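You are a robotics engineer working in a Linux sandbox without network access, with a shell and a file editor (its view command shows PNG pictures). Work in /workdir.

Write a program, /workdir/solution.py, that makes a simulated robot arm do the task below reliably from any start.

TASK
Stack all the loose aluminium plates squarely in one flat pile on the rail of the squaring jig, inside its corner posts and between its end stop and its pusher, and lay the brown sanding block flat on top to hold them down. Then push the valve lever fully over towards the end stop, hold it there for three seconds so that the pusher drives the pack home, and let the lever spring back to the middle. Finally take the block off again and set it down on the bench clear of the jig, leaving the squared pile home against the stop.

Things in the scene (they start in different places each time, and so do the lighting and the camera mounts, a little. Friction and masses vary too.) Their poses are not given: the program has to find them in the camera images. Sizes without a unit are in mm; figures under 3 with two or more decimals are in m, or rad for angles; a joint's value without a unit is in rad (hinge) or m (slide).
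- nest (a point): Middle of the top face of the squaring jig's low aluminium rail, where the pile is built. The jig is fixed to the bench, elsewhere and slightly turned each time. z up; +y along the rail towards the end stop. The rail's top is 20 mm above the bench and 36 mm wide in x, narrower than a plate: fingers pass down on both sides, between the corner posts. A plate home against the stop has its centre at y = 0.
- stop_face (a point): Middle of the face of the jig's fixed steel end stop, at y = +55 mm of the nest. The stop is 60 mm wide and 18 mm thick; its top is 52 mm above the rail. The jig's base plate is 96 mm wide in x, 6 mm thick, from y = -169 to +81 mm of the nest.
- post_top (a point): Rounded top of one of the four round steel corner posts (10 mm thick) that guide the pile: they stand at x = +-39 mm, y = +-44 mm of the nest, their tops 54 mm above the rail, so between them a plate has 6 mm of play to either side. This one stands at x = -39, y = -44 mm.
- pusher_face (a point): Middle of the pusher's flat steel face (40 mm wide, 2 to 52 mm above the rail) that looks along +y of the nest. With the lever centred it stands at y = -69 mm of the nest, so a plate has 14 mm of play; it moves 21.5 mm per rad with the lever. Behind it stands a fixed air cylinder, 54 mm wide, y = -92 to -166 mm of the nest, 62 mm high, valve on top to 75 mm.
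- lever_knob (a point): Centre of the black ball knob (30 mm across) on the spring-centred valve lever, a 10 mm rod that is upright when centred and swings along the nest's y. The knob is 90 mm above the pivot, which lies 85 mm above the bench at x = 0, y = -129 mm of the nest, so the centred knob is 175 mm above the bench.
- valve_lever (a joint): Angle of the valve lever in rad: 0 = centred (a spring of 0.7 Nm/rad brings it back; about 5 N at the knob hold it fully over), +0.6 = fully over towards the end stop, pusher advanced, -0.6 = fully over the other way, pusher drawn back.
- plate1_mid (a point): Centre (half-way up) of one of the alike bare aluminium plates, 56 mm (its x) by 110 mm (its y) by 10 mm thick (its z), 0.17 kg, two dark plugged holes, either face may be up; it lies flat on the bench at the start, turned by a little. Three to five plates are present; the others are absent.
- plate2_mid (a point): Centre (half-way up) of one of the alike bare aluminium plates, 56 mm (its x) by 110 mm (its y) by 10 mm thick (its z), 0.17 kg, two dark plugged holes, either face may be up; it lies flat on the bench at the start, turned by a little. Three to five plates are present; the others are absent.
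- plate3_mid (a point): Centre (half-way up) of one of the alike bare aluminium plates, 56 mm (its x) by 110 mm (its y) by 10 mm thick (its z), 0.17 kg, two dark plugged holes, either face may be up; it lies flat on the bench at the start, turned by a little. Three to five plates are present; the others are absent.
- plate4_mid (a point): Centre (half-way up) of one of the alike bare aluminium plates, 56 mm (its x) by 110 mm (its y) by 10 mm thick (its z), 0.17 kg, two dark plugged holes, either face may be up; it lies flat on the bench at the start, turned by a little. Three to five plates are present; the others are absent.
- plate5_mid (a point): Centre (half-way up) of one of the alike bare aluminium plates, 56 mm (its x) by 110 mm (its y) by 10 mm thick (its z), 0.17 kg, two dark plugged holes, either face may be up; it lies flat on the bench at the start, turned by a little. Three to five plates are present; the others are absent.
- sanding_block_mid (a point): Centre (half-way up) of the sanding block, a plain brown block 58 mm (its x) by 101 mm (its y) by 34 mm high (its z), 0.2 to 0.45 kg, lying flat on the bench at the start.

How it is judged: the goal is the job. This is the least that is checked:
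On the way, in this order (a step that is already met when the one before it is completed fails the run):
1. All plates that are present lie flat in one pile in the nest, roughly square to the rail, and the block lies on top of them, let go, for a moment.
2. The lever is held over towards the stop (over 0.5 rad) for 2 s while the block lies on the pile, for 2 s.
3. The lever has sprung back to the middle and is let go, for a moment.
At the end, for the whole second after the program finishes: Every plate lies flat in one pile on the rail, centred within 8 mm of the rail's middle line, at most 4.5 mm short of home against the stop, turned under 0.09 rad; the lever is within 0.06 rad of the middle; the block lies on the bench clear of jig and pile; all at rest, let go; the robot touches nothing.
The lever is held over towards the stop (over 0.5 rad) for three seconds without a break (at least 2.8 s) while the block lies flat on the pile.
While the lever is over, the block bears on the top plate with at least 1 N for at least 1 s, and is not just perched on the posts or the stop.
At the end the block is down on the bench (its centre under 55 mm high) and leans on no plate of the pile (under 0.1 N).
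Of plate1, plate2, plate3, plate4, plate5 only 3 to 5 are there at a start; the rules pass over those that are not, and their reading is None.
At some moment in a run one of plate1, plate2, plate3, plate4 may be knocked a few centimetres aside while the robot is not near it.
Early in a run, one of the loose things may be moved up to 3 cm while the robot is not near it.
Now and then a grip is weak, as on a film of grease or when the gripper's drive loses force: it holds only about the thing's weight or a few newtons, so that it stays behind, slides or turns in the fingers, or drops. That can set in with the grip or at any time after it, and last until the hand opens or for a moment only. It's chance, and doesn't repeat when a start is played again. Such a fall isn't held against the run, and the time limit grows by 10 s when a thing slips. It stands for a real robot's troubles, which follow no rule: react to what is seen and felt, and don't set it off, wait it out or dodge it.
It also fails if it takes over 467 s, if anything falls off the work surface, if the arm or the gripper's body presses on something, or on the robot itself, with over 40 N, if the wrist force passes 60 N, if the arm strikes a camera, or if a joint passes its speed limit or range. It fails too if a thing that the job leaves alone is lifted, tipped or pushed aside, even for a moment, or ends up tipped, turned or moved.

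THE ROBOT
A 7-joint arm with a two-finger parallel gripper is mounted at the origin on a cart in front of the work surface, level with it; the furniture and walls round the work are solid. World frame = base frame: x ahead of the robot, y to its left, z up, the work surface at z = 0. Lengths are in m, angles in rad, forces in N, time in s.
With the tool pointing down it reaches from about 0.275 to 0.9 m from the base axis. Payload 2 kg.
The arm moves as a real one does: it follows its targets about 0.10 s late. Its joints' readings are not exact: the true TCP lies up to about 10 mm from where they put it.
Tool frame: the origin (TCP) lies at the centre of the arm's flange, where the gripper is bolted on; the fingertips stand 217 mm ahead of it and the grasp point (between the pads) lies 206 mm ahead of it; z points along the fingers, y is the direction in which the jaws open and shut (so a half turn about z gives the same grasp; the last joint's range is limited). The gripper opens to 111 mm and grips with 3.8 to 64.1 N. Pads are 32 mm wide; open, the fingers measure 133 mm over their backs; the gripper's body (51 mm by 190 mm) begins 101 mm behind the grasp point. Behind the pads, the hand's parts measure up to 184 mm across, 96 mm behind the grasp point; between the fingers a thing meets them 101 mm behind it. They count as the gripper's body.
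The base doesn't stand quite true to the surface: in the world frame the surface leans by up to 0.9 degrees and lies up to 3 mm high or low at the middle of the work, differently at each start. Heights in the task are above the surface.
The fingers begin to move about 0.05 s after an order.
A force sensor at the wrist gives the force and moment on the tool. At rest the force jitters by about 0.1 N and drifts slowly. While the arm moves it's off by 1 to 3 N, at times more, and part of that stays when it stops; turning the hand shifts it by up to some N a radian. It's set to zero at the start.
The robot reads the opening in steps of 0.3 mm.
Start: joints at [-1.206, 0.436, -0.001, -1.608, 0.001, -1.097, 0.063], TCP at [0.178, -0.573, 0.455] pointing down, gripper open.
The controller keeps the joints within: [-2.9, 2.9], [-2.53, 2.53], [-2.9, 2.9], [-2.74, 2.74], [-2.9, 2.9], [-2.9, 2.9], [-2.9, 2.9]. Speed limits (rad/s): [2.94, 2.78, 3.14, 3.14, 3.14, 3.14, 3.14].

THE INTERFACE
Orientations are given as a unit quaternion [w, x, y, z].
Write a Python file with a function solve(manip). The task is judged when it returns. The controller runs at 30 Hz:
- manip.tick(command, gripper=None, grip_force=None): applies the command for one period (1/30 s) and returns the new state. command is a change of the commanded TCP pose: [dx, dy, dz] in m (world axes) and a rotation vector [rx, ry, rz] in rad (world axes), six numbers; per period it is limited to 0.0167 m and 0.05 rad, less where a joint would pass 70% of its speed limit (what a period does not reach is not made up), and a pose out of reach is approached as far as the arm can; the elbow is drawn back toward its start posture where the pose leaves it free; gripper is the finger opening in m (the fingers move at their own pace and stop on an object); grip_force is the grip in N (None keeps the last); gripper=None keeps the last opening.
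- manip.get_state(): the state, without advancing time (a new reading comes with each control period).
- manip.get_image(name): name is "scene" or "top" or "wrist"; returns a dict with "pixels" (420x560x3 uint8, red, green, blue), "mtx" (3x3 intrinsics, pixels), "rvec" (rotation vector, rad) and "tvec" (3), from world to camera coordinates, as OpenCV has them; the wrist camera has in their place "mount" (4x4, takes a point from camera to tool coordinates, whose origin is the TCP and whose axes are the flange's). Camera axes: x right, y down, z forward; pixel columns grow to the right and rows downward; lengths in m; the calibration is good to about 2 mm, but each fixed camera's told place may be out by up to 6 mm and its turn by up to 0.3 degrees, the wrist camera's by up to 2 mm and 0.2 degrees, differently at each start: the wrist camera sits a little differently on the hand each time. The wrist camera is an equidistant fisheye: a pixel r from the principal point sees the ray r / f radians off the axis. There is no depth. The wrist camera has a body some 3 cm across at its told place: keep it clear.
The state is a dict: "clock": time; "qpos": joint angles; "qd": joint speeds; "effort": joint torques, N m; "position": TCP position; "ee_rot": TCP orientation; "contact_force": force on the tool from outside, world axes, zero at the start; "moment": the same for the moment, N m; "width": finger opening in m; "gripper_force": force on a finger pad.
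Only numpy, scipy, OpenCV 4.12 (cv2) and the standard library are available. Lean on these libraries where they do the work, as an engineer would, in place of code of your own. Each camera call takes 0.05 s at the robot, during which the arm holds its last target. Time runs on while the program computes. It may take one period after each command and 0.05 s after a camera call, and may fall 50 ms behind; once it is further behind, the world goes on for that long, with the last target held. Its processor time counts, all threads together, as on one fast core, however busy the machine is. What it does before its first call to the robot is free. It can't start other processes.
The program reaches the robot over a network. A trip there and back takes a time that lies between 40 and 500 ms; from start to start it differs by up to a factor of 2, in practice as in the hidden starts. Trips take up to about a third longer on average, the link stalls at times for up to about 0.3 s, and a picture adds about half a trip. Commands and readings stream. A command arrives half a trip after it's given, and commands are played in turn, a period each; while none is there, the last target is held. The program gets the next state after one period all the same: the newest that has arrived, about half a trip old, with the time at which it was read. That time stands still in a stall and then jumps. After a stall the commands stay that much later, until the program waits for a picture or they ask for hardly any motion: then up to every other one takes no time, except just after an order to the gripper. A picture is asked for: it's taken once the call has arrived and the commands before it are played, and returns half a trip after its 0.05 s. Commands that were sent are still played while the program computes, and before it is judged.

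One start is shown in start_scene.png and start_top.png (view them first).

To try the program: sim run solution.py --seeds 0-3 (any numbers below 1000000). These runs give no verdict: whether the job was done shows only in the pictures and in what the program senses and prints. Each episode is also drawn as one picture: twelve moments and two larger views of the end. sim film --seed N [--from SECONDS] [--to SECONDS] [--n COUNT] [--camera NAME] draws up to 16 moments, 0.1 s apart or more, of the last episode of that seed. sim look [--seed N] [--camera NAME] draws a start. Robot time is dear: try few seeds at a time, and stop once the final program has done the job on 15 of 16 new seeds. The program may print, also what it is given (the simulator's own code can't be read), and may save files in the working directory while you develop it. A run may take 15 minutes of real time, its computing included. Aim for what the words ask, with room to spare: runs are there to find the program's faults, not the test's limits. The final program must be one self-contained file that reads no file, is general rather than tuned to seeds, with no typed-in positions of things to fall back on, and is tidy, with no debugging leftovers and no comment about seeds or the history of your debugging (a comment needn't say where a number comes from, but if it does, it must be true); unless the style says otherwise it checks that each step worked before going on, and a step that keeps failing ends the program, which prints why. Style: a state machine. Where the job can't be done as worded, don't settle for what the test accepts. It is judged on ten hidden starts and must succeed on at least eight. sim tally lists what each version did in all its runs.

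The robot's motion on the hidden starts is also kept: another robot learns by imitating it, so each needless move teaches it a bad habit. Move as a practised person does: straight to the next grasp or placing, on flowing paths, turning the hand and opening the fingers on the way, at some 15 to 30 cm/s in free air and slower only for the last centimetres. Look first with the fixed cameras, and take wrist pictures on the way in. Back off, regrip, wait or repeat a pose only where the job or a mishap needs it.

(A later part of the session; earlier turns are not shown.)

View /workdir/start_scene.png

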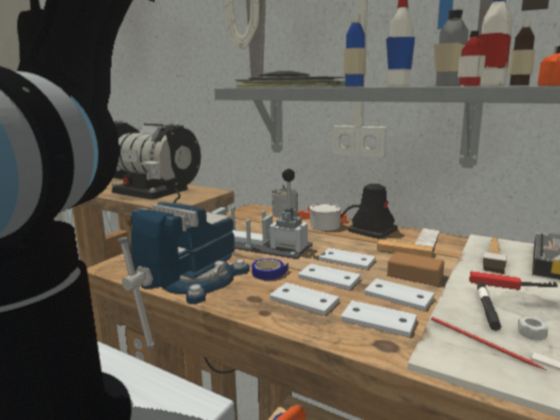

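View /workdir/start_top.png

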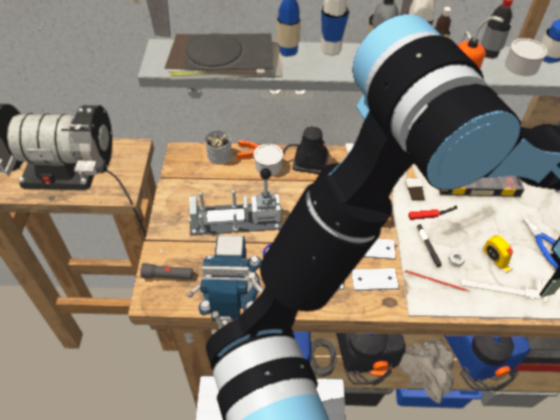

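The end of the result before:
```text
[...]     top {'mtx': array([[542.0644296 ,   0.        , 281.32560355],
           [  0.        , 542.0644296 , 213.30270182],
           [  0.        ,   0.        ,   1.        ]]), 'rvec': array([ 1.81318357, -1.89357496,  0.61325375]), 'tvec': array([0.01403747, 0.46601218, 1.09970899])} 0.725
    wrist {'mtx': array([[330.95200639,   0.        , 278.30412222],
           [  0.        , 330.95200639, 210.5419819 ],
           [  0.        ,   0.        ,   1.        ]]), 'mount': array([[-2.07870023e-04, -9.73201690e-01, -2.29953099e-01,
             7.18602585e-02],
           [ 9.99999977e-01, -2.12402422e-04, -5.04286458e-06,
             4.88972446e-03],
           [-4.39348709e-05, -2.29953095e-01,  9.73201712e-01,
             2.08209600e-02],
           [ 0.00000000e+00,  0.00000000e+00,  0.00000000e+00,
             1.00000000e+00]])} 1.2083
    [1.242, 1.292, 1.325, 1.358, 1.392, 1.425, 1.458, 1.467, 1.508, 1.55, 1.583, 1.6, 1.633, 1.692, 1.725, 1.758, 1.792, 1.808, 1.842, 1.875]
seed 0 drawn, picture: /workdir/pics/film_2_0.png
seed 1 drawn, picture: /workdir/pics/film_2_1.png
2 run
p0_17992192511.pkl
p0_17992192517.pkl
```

```bash
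cd /workdir; cat > an0.py <<'E'
import pickle,glob,cv2,numpy as np
from scipy.spatial.transform import Rotation as Ro
fs=sorted(glob.glob('d/p0_*'))
def ortho(im,z,x0=0.2,x1=0.85,y0=-0.45,y1=0.45,res=0.001):
    xs=np.arange(x1,x0,-res); ys=np.arange(y1,y0,-res)
    Y,X=np.meshgrid(ys,xs)
    P=np.stack([X,Y,np.full_like(X,z)],-1)
    R=cv2.Rodrigues(im['rvec'])[0]; c=P@R.T+im['tvec']; uv=c[...,:2]/c[...,2:]*im['mtx'][0,0]+im['mtx'][:2,2]
    o=cv2.remap(im['pixels'],uv[...,0].astype('f'),uv[...,1].astype('f'),cv2.INTER_CUBIC)[...,::-1].copy()
    for x in np.arange(0.2,0.86,.1): cv2.putText(o,'%.1f'%x,(0,int((x1-x)/res)),0,.4,(0,255,0));cv2.line(o,(0,int((x1-x)/res)),(900,int((x1-x)/res)),(0,255,0))
    for y in np.arange(-.4,0.45,.1): cv2.putText(o,'%.1f'%y,(int((y1-y)/res),10),0,.4,(0,255,0));cv2.line(o,(int((y1-y)/res),0),(int((y1-y)/res),900),(0,255,0))
    return o
rows=[]
for f in fs:
    d=pickle.load(open(f,'rb'))
    for n in('scene','top'):
        R=cv2.Rodrigues(d[n]['rvec'])[0]; print(n,-R.T@d[n]['tvec'])
    rows.append(np.hstack([ortho(d['scene'],.01),ortho(d['top'],.02)]))
cv2.imwrite('m.png',np.vstack(rows))
E
python3 an0.py
```

View /workdir/m.png

```text
scene [-0.16150449 -0.42837677  0.36101545]
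top [-0.28244174  0.0089859   1.16054736]
scene [-0.18201538 -0.44998152  0.34889244]
top [-0.29626996  0.00905929  1.15825639]
```

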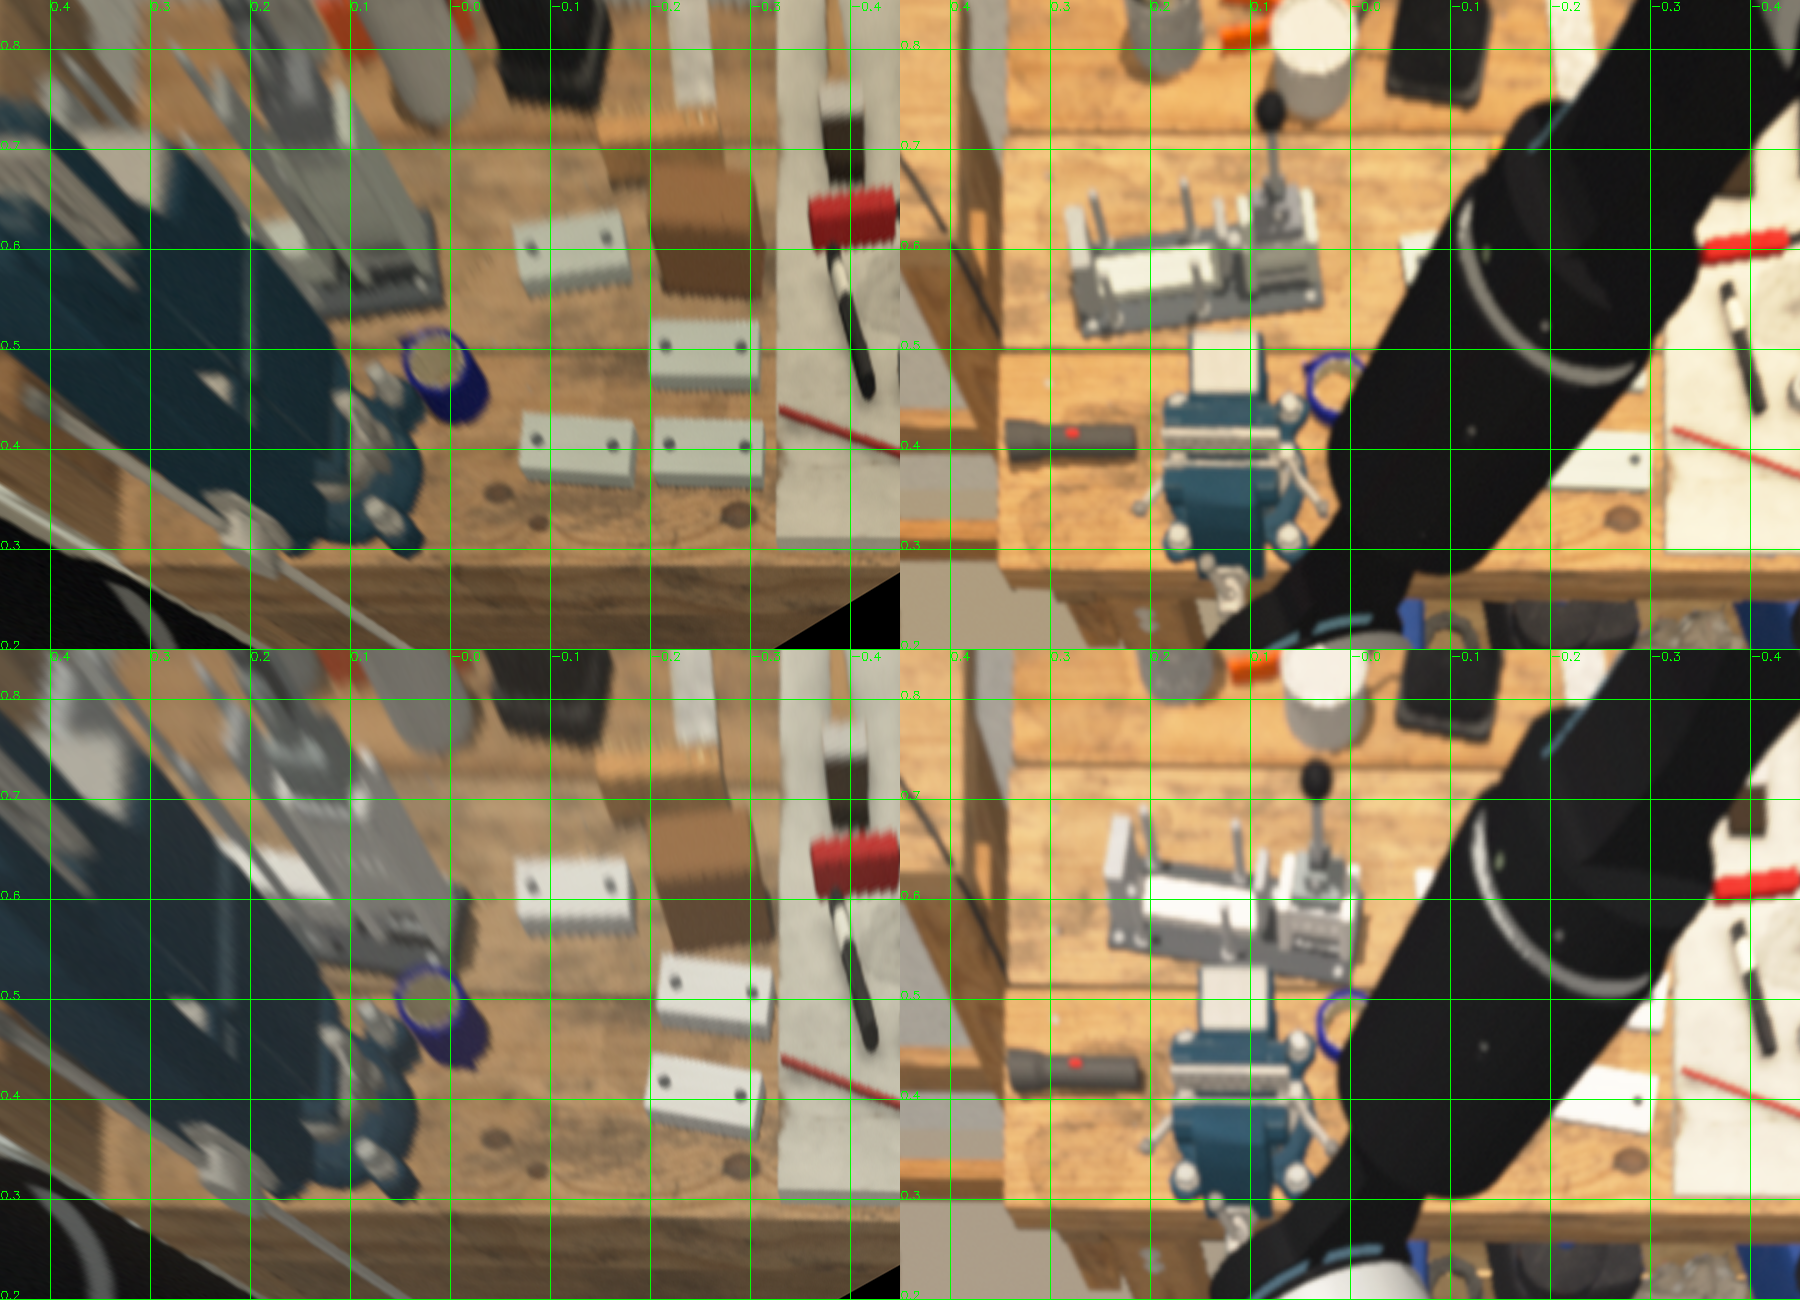

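```bash
cd /workdir; cat > probe1.py <<'E'
import numpy as np, pickle, time
from scipy.spatial.transform import Rotation as Ro
def down(yaw): return Ro.from_euler('z',yaw)*Ro.from_euler('x',np.pi)
def solve(m):
    s=m.get_state(); p=np.array(s['position']); q=s['ee_rot']; R=Ro.from_quat([*q[1:],q[0]])
    log=[];pics=[]
    def shot(names):
        for n in names:
            im=m.get_image(n); pics.append((n,im,m.get_state()))
    def go(g,yaw=-np.pi/2,w=None):
        nonlocal p,R
        R1=down(yaw); p1=np.array(g)+[0,0,.206]; rv=(R1*R.inv()).as_rotvec(); d=p1-p
        n=int(30*max(np.linalg.norm(d)/.2,np.linalg.norm(rv)/.6,.6)); t=np.linspace(0,1,n+1); u=np.diff(t**3*(10-15*t+6*t*t))
        for k in u:
            p=p+d*k; log.append((p,m.tick(np.r_[d*k,rv*k],gripper=w)))
        R=R1
        for k in range(4): log.append((p,m.tick(np.zeros(6))))
        shot(['wrist']); s=m.get_state(); print(g,np.round((s['position']-p)*1e3,2),s['contact_force'].round(2),s['qpos'].round(2),s['clock'],s['width'])
    shot(['scene','top'])
    go([.5,-.15,.25]); go([.5,-.15,.15],w=.08); go([.4,-.125,.08]); go([.4,-.125,.04]); go([.59,-.255,.12]);go([.59,-.255,.25]);go([.58,.19,.25]); shot(['scene','top']); go([.58,.19,.16],w=.056);go([.58,.19,.11]); go([.58,.19,.25],w=0.0); go([.58,.0,.25],w=.111)
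    pickle.dump((pics,log),open('d/p1_%d.pkl'%int(time.time()*10),'wb'))
E
sim run probe1.py --seeds 0; python3 -c "
import pickle,glob,cv2,numpy as np
pics,log=pickle.load(open(sorted(glob.glob('d/p1_*'))[-1],'rb'))
im=[p[1]['pixels'][...,::-1] for p in pics[2:]]
im=im[:12]
cv2.imwrite('m.png',np.vstack([np.hstack(im[i*3:i*3+3]) for i in range(4)]))"
```

View /workdir/m.png

```text
seed 0: ran (23.29 s)
  peaks (forces smoothed over 0.04 s; joint_speed as a share of its limit): {'wrist_N': 2.46, 'joint_speed': 0.32}
  printed:
    [0.5, -0.15, 0.25] [-0.16 -0.6   0.38] [ 0.98 -0.15 -0.2 ] [-0.27  0.29  0.07 -1.82 -0.02 -1.03  1.38] 4.4167 0.111044
    [0.5, -0.15, 0.15] [-0.01 -0.12  1.29] [ 1.2  -0.4  -0.14] [-0.24  0.42  0.03 -1.92 -0.02 -0.8   1.37] 5.7667 0.080088
    [0.4, -0.125, 0.08] [ 0.78 -0.56  0.63] [ 1.04 -0.3  -0.13] [-0.19  0.42 -0.03 -2.21  0.02 -0.52  1.34] 7.0833 0.080088
    [0.4, -0.125, 0.04] [-0.22 -0.14  0.66] [ 0.81 -0.49 -0.01] [-0.18  0.5  -0.04 -2.23  0.05 -0.41  1.31] 8.4417 0.080088
    [0.59, -0.255, 0.12] [-0.26 -0.64 -0.05] [ 1.14 -0.55 -0.25] [-0.36  0.64  0.02 -1.62 -0.01 -0.88  1.23] 10.35 0.080088
    [0.59, -0.255, 0.25] [ 0.27 -0.17 -1.26] [ 1.18 -0.46 -0.03] [-0.37  0.51  0.03 -1.49 -0.02 -1.14  1.23] 11.7917 0.080088
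    [0.58, 0.19, 0.25] [ 0.14 -0.81  0.43] [ 1.03 -0.37 -0.12] [ 0.32  0.44  0.08 -1.6  -0.04 -1.11  1.98] 14.7583 0.080088
    [0.58, 0.19, 0.16] [-0.03 -0.23  1.37] [ 0.94 -0.53 -0.21] [ 0.34  0.53  0.05 -1.69 -0.03 -0.92  1.98] 17.3583 0.055948000000000005
    [0.58, 0.19, 0.11] [-0.18 -0.32  0.02] [ 1.   -0.38 -0.12] [ 0.35  0.6   0.04 -1.73 -0.03 -0.82  1.97] 18.6917 0.055948000000000005
    [0.58, 0.19, 0.25] [ 0.26 -0.09 -1.22] [ 1.15 -0.42 -0.08] [ 0.35  0.45  0.04 -1.59 -0.02 -1.11  1.97] 20.15 0.000568
    [0.58, 0.0, 0.25] [-0.19  0.89  0.54] [ 1.38 -0.01 -0.12] [ 0.09  0.41 -0.03 -1.65  0.01 -1.08  1.62] 21.8167 0.111044
seed 0 drawn, picture: /workdir/pics/film_3_0.png
1 run
```

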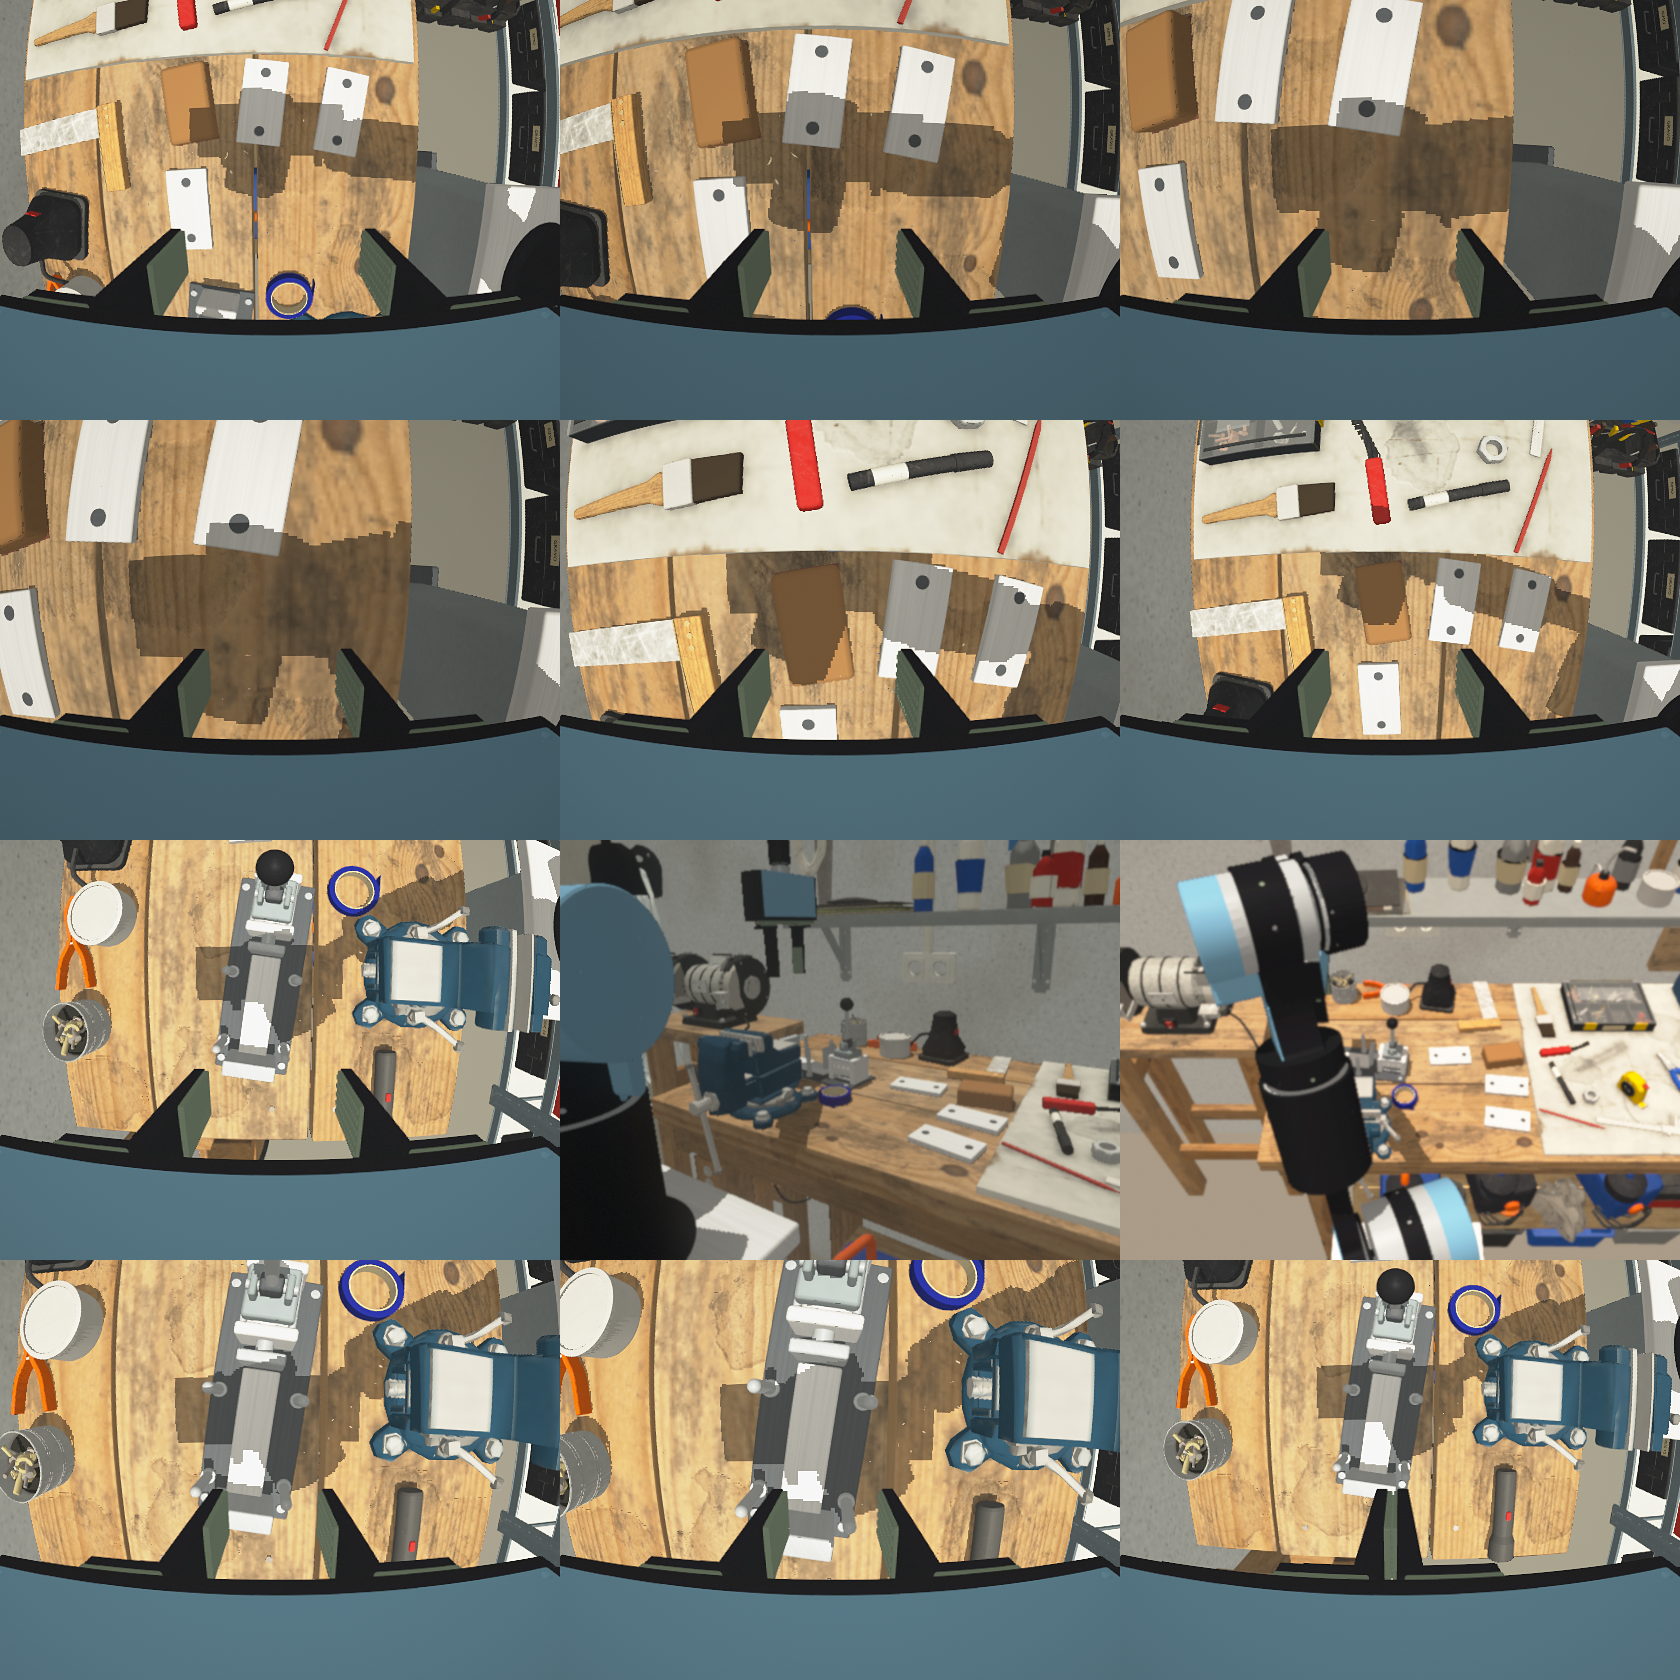

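```bash
cd /workdir; python3 -c "
import pickle,glob,cv2,numpy as np
pics,log=pickle.load(open(sorted(glob.glob('d/p1_*'))[-1],'rb'))
im=[p[1]['pixels'][...,::-1] for p in pics[2:]]
z=lambda a:cv2.resize(a,None,fx=3.3,fy=3.3,interpolation=cv2.INTER_CUBIC)
cv2.imwrite('m.png',np.hstack([z(im[6][:330,170:370]),z(im[9][:330,170:370]),z(im[4][:330,170:370])]))
for p,s in log[60:100:2]: print(s['clock'],((s['position']-p)*1e3).round(1),s['contact_force'].round(1))
"
```

View /workdir/m.png

```text
3.0167 [ -95.2 -123.7    1.1] [-0.4 -3.1  2.1]
3.0833 [ -87.6 -113.7    1.2] [2.  2.2 1.3]
3.1667 [-76.2 -98.2   1.1] [ 0.  -0.3 -1. ]
3.2417 [-66.6 -84.8   1.3] [ 1.9 -0.8  0.5]
3.3083 [-58.  -73.4   1.6] [ 2.5 -1.4 -0.1]
3.375 [-49.3 -62.    1.6] [ 0.3 -1.  -0.8]
3.3917 [-48.3 -60.6   1.6] [ 0.2 -0.6  0.5]
3.4583 [-39.3 -48.8   1.5] [1.4 0.1 0.1]
3.5583 [-27.  -32.6   1.3] [ 2.1 -1.5 -0.8]
3.6083 [-21.7 -25.7   1.3] [ 1.2  0.7 -1.9]
3.7083 [-13.1 -14.4   1.2] [ 1.2 -0.9 -0. ]
3.7417 [-10.8 -11.4   1.2] [ 1.2 -0.4 -0.3]
4.4833 [-0.2 -0.6  1.5] [ 1.  -0.3 -0.2]
4.55 [-0.1 -0.6  8. ] [ 1.1 -0.2 -0.2]
4.6333 [-0.1 -0.6 21.4] [ 1.1 -0.2 -0.2]
4.675 [-0.1 -0.6 40. ] [ 1.  -0.3 -0.3]
4.7417 [-0.1 -0.6 60.7] [ 0.9 -0.3 -0.2]
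4.8167 [-0.1 -0.6 79.3] [ 1.  -0.3 -0.2]
4.875 [ 0.  -0.3 92.6] [ 1.  -0.6 -0. ]
4.9583 [ 0.5 -0.2 97.2] [ 1.3 -0.3  1.8]
```

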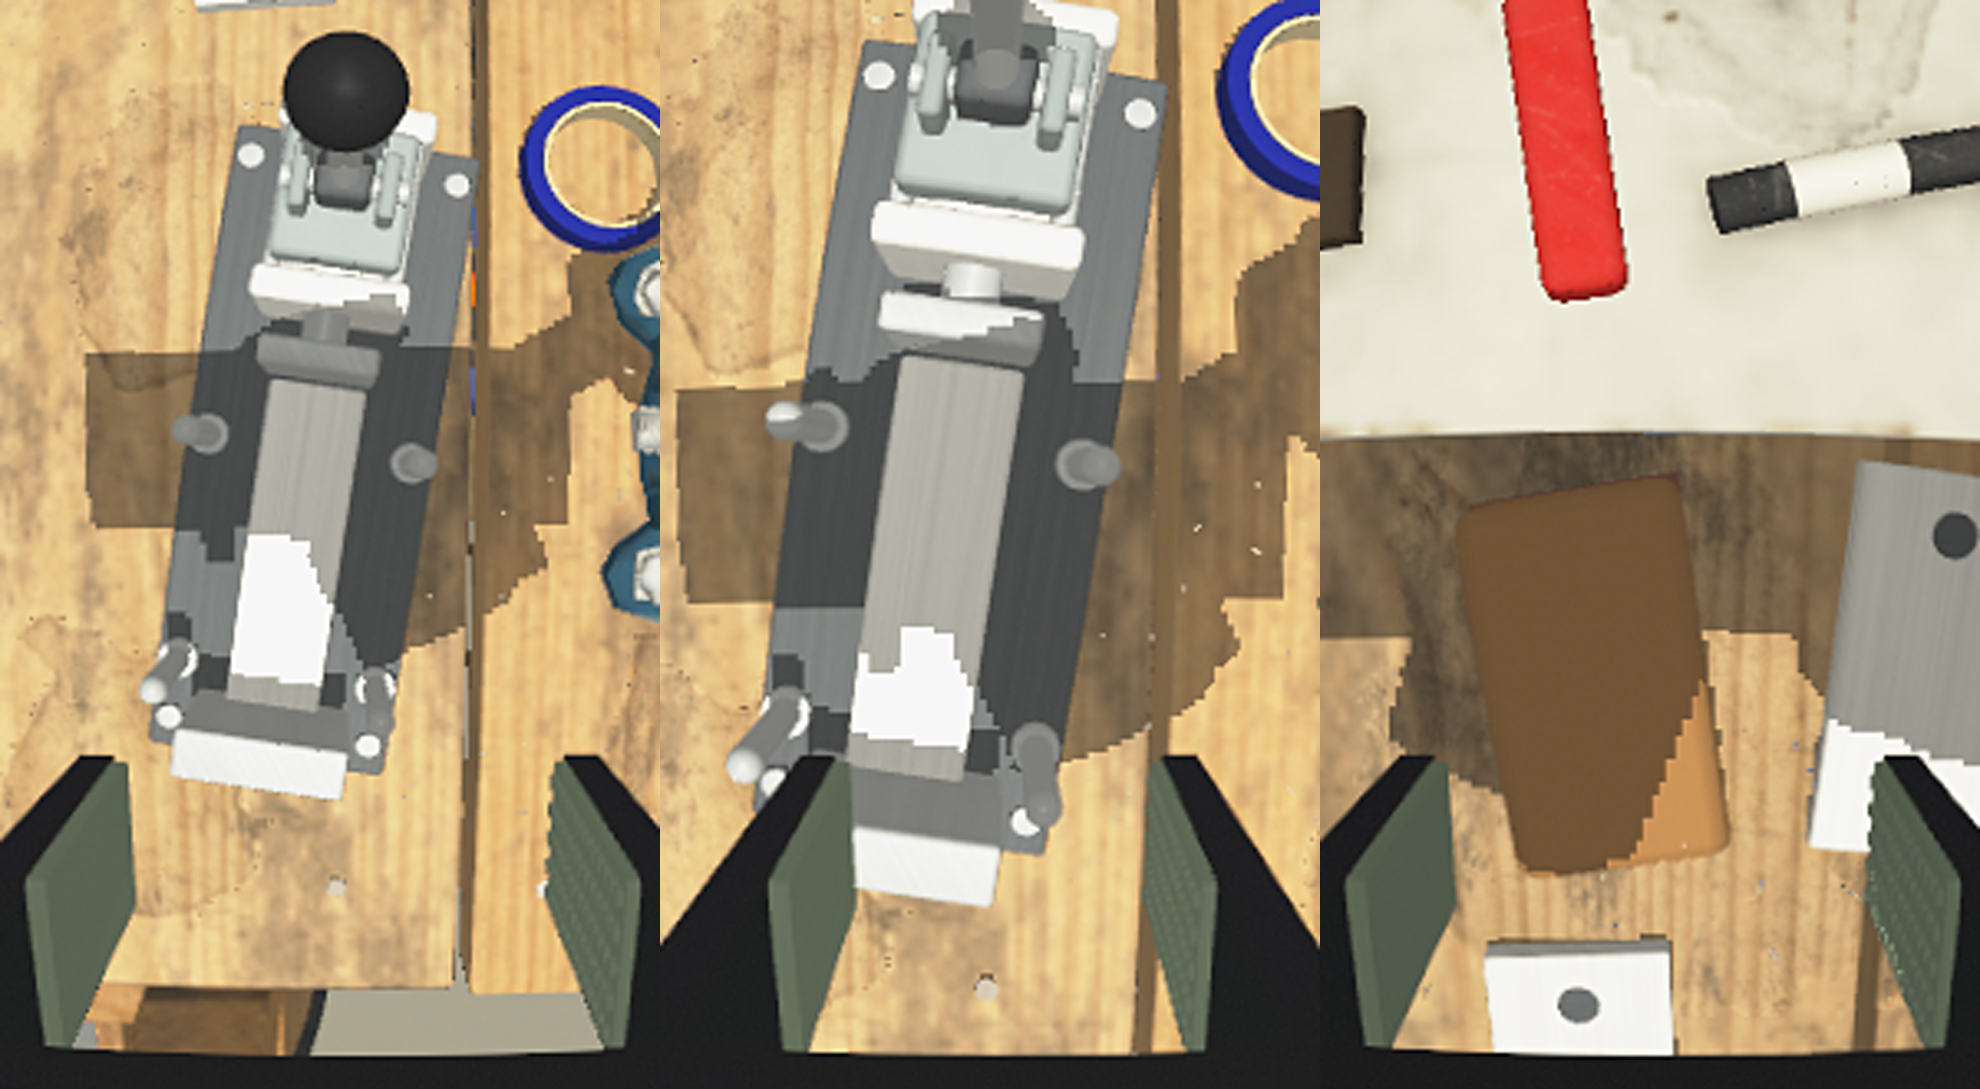

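```bash
cd /workdir; python3 -c "
import pickle,glob,cv2,numpy as np
pics,log=pickle.load(open(sorted(glob.glob('d/p1_*'))[-1],'rb'))
rows=[]
for i in [0,2,6,8,10]:
    a=pics[i][1]['pixels'].astype('f')+2
    R,G,B=a.transpose(2,0,1)
    s=(R-B)/(R+B); h=(R-G)/(R+G)
    f=lambda x,lo,hi:cv2.applyColorMap(np.clip((x-lo)/(hi-lo)*255,0,255).astype('u1'),cv2.COLORMAP_TURBO)
    rows.append(np.hstack([pics[i][1]['pixels'][...,::-1],f(s,-.1,.5),f(h,-.05,.25)]))
cv2.imwrite('m.png',np.vstack(rows))
"
```

View /workdir/m.png

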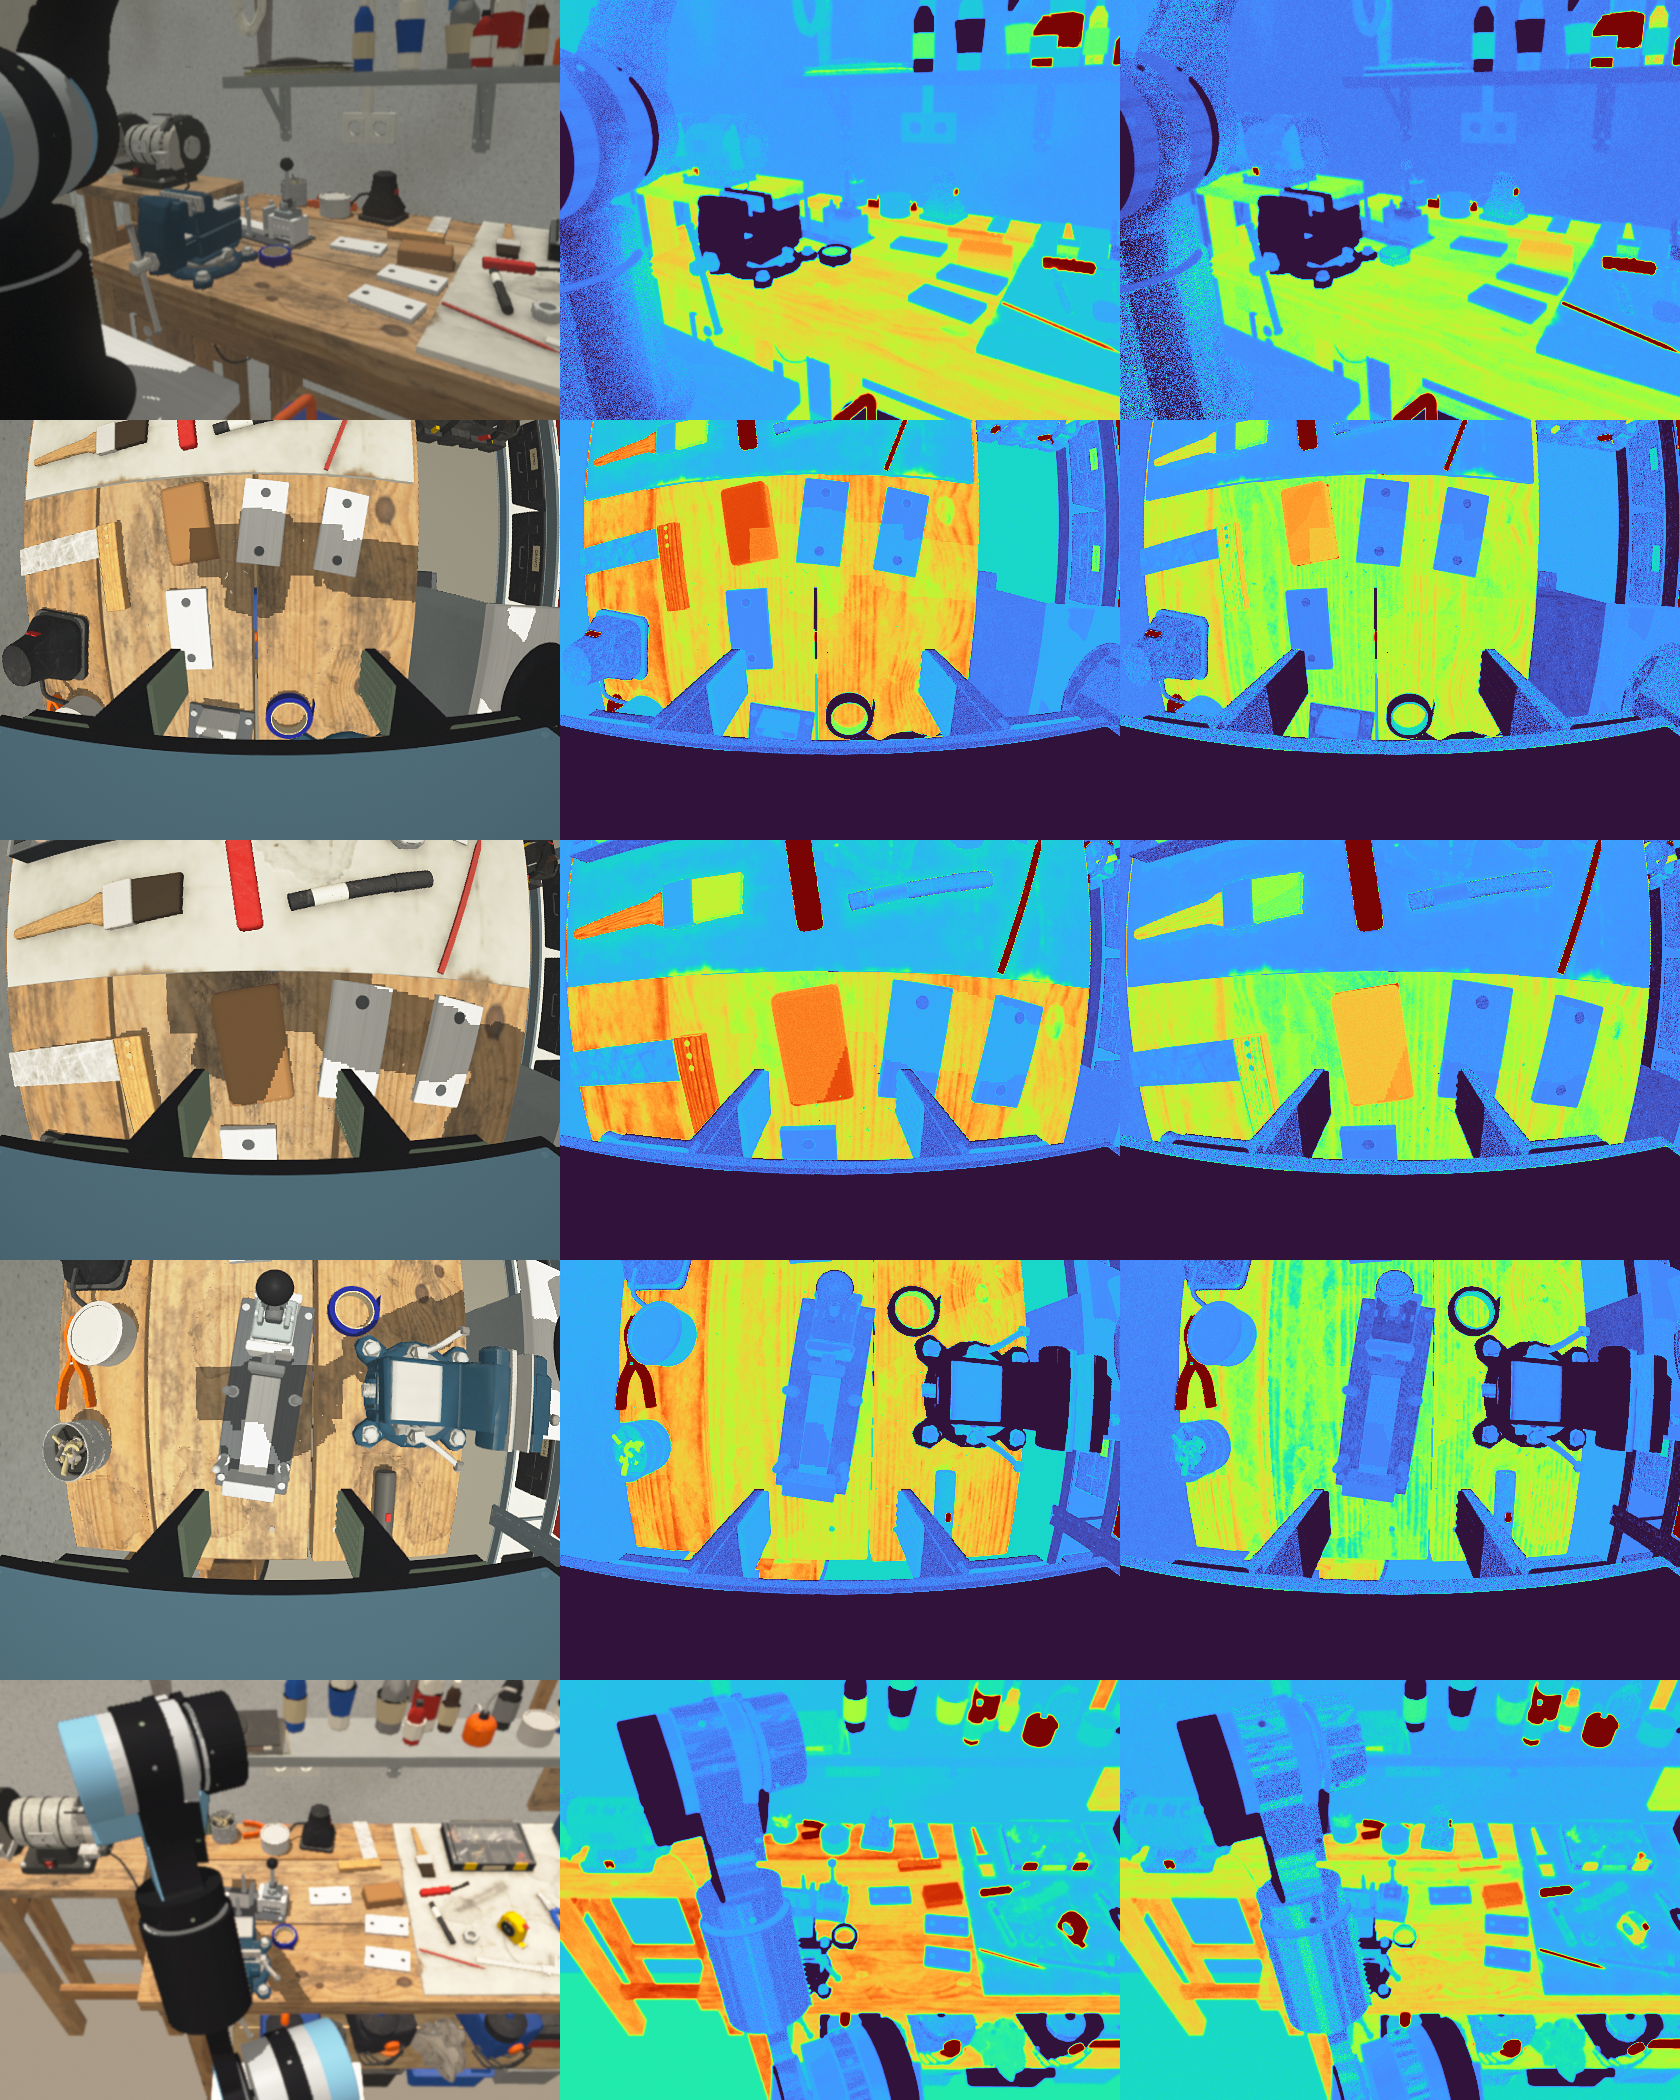

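```bash
cd /workdir; rm pics/look_*; for s in 4 5 6 7 8 9 10 11 12 13 14 15; do for c in scene top; do sim look --seed $s --camera $c; done; done > looks.txt; python3 -c "
import cv2,numpy as np
fs=[l.split()[1] for l in open('looks.txt')]
im=[cv2.imread(f) for f in fs]
t=[np.hstack([im[2*i][130:370,180:520],im[2*i+1][110:350,120:420]]) for i in range(12)]
cv2.imwrite('m.png',np.vstack([np.hstack(t[i*3:i*3+3]) for i in range(4)]))"
cat > an1.py <<'E'
import pickle,glob,cv2,numpy as np
from scipy.spatial.transform import Rotation as Ro
pics,log=pickle.load(open(sorted(glob.glob('d/p1_*'))[-1],'rb'))
def ortho(i,z,c,yaw,hx,hy,res):
    _,im,s=pics[i]; q=s['ee_rot']; T=np.eye(4);T[:3,:3]=Ro.from_quat([*q[1:],q[0]]).as_matrix();T[:3,3]=s['position'];T=T@im['mount']
    X,Y=np.meshgrid(np.arange(-hx,hx,res),np.arange(hy,-hy,-res))
    P=np.stack([X,Y,X*0],-1)@Ro.from_euler('z',yaw).as_matrix().T+[*c,z]
    C=(P-T[:3,3])@T[:3,:3]; r=np.hypot(C[...,0],C[...,1]); uv=C[...,:2]*(np.arctan2(r,C[...,2])/r*im['mtx'][0,0])[...,None]+im['mtx'][:2,2]
    o=cv2.remap(im['pixels'],uv[...,0].astype('f'),uv[...,1].astype('f'),cv2.INTER_CUBIC)[...,::-1].copy()
    return o
cv2.imwrite('m2.png',np.hstack([ortho(8,.006,(.59,.15),-.13,.07,.16,.00033),ortho(11,.006,(.59,.15),-.13,.07,.16,.00033),ortho(3,.01,(.5,-.22),0,.07,.16,.00033),ortho(6,.01,(.5,-.22),0,.07,.16,.00033)]))
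E
python3 an1.py
```

View /workdir/m.png

View /workdir/m2.png

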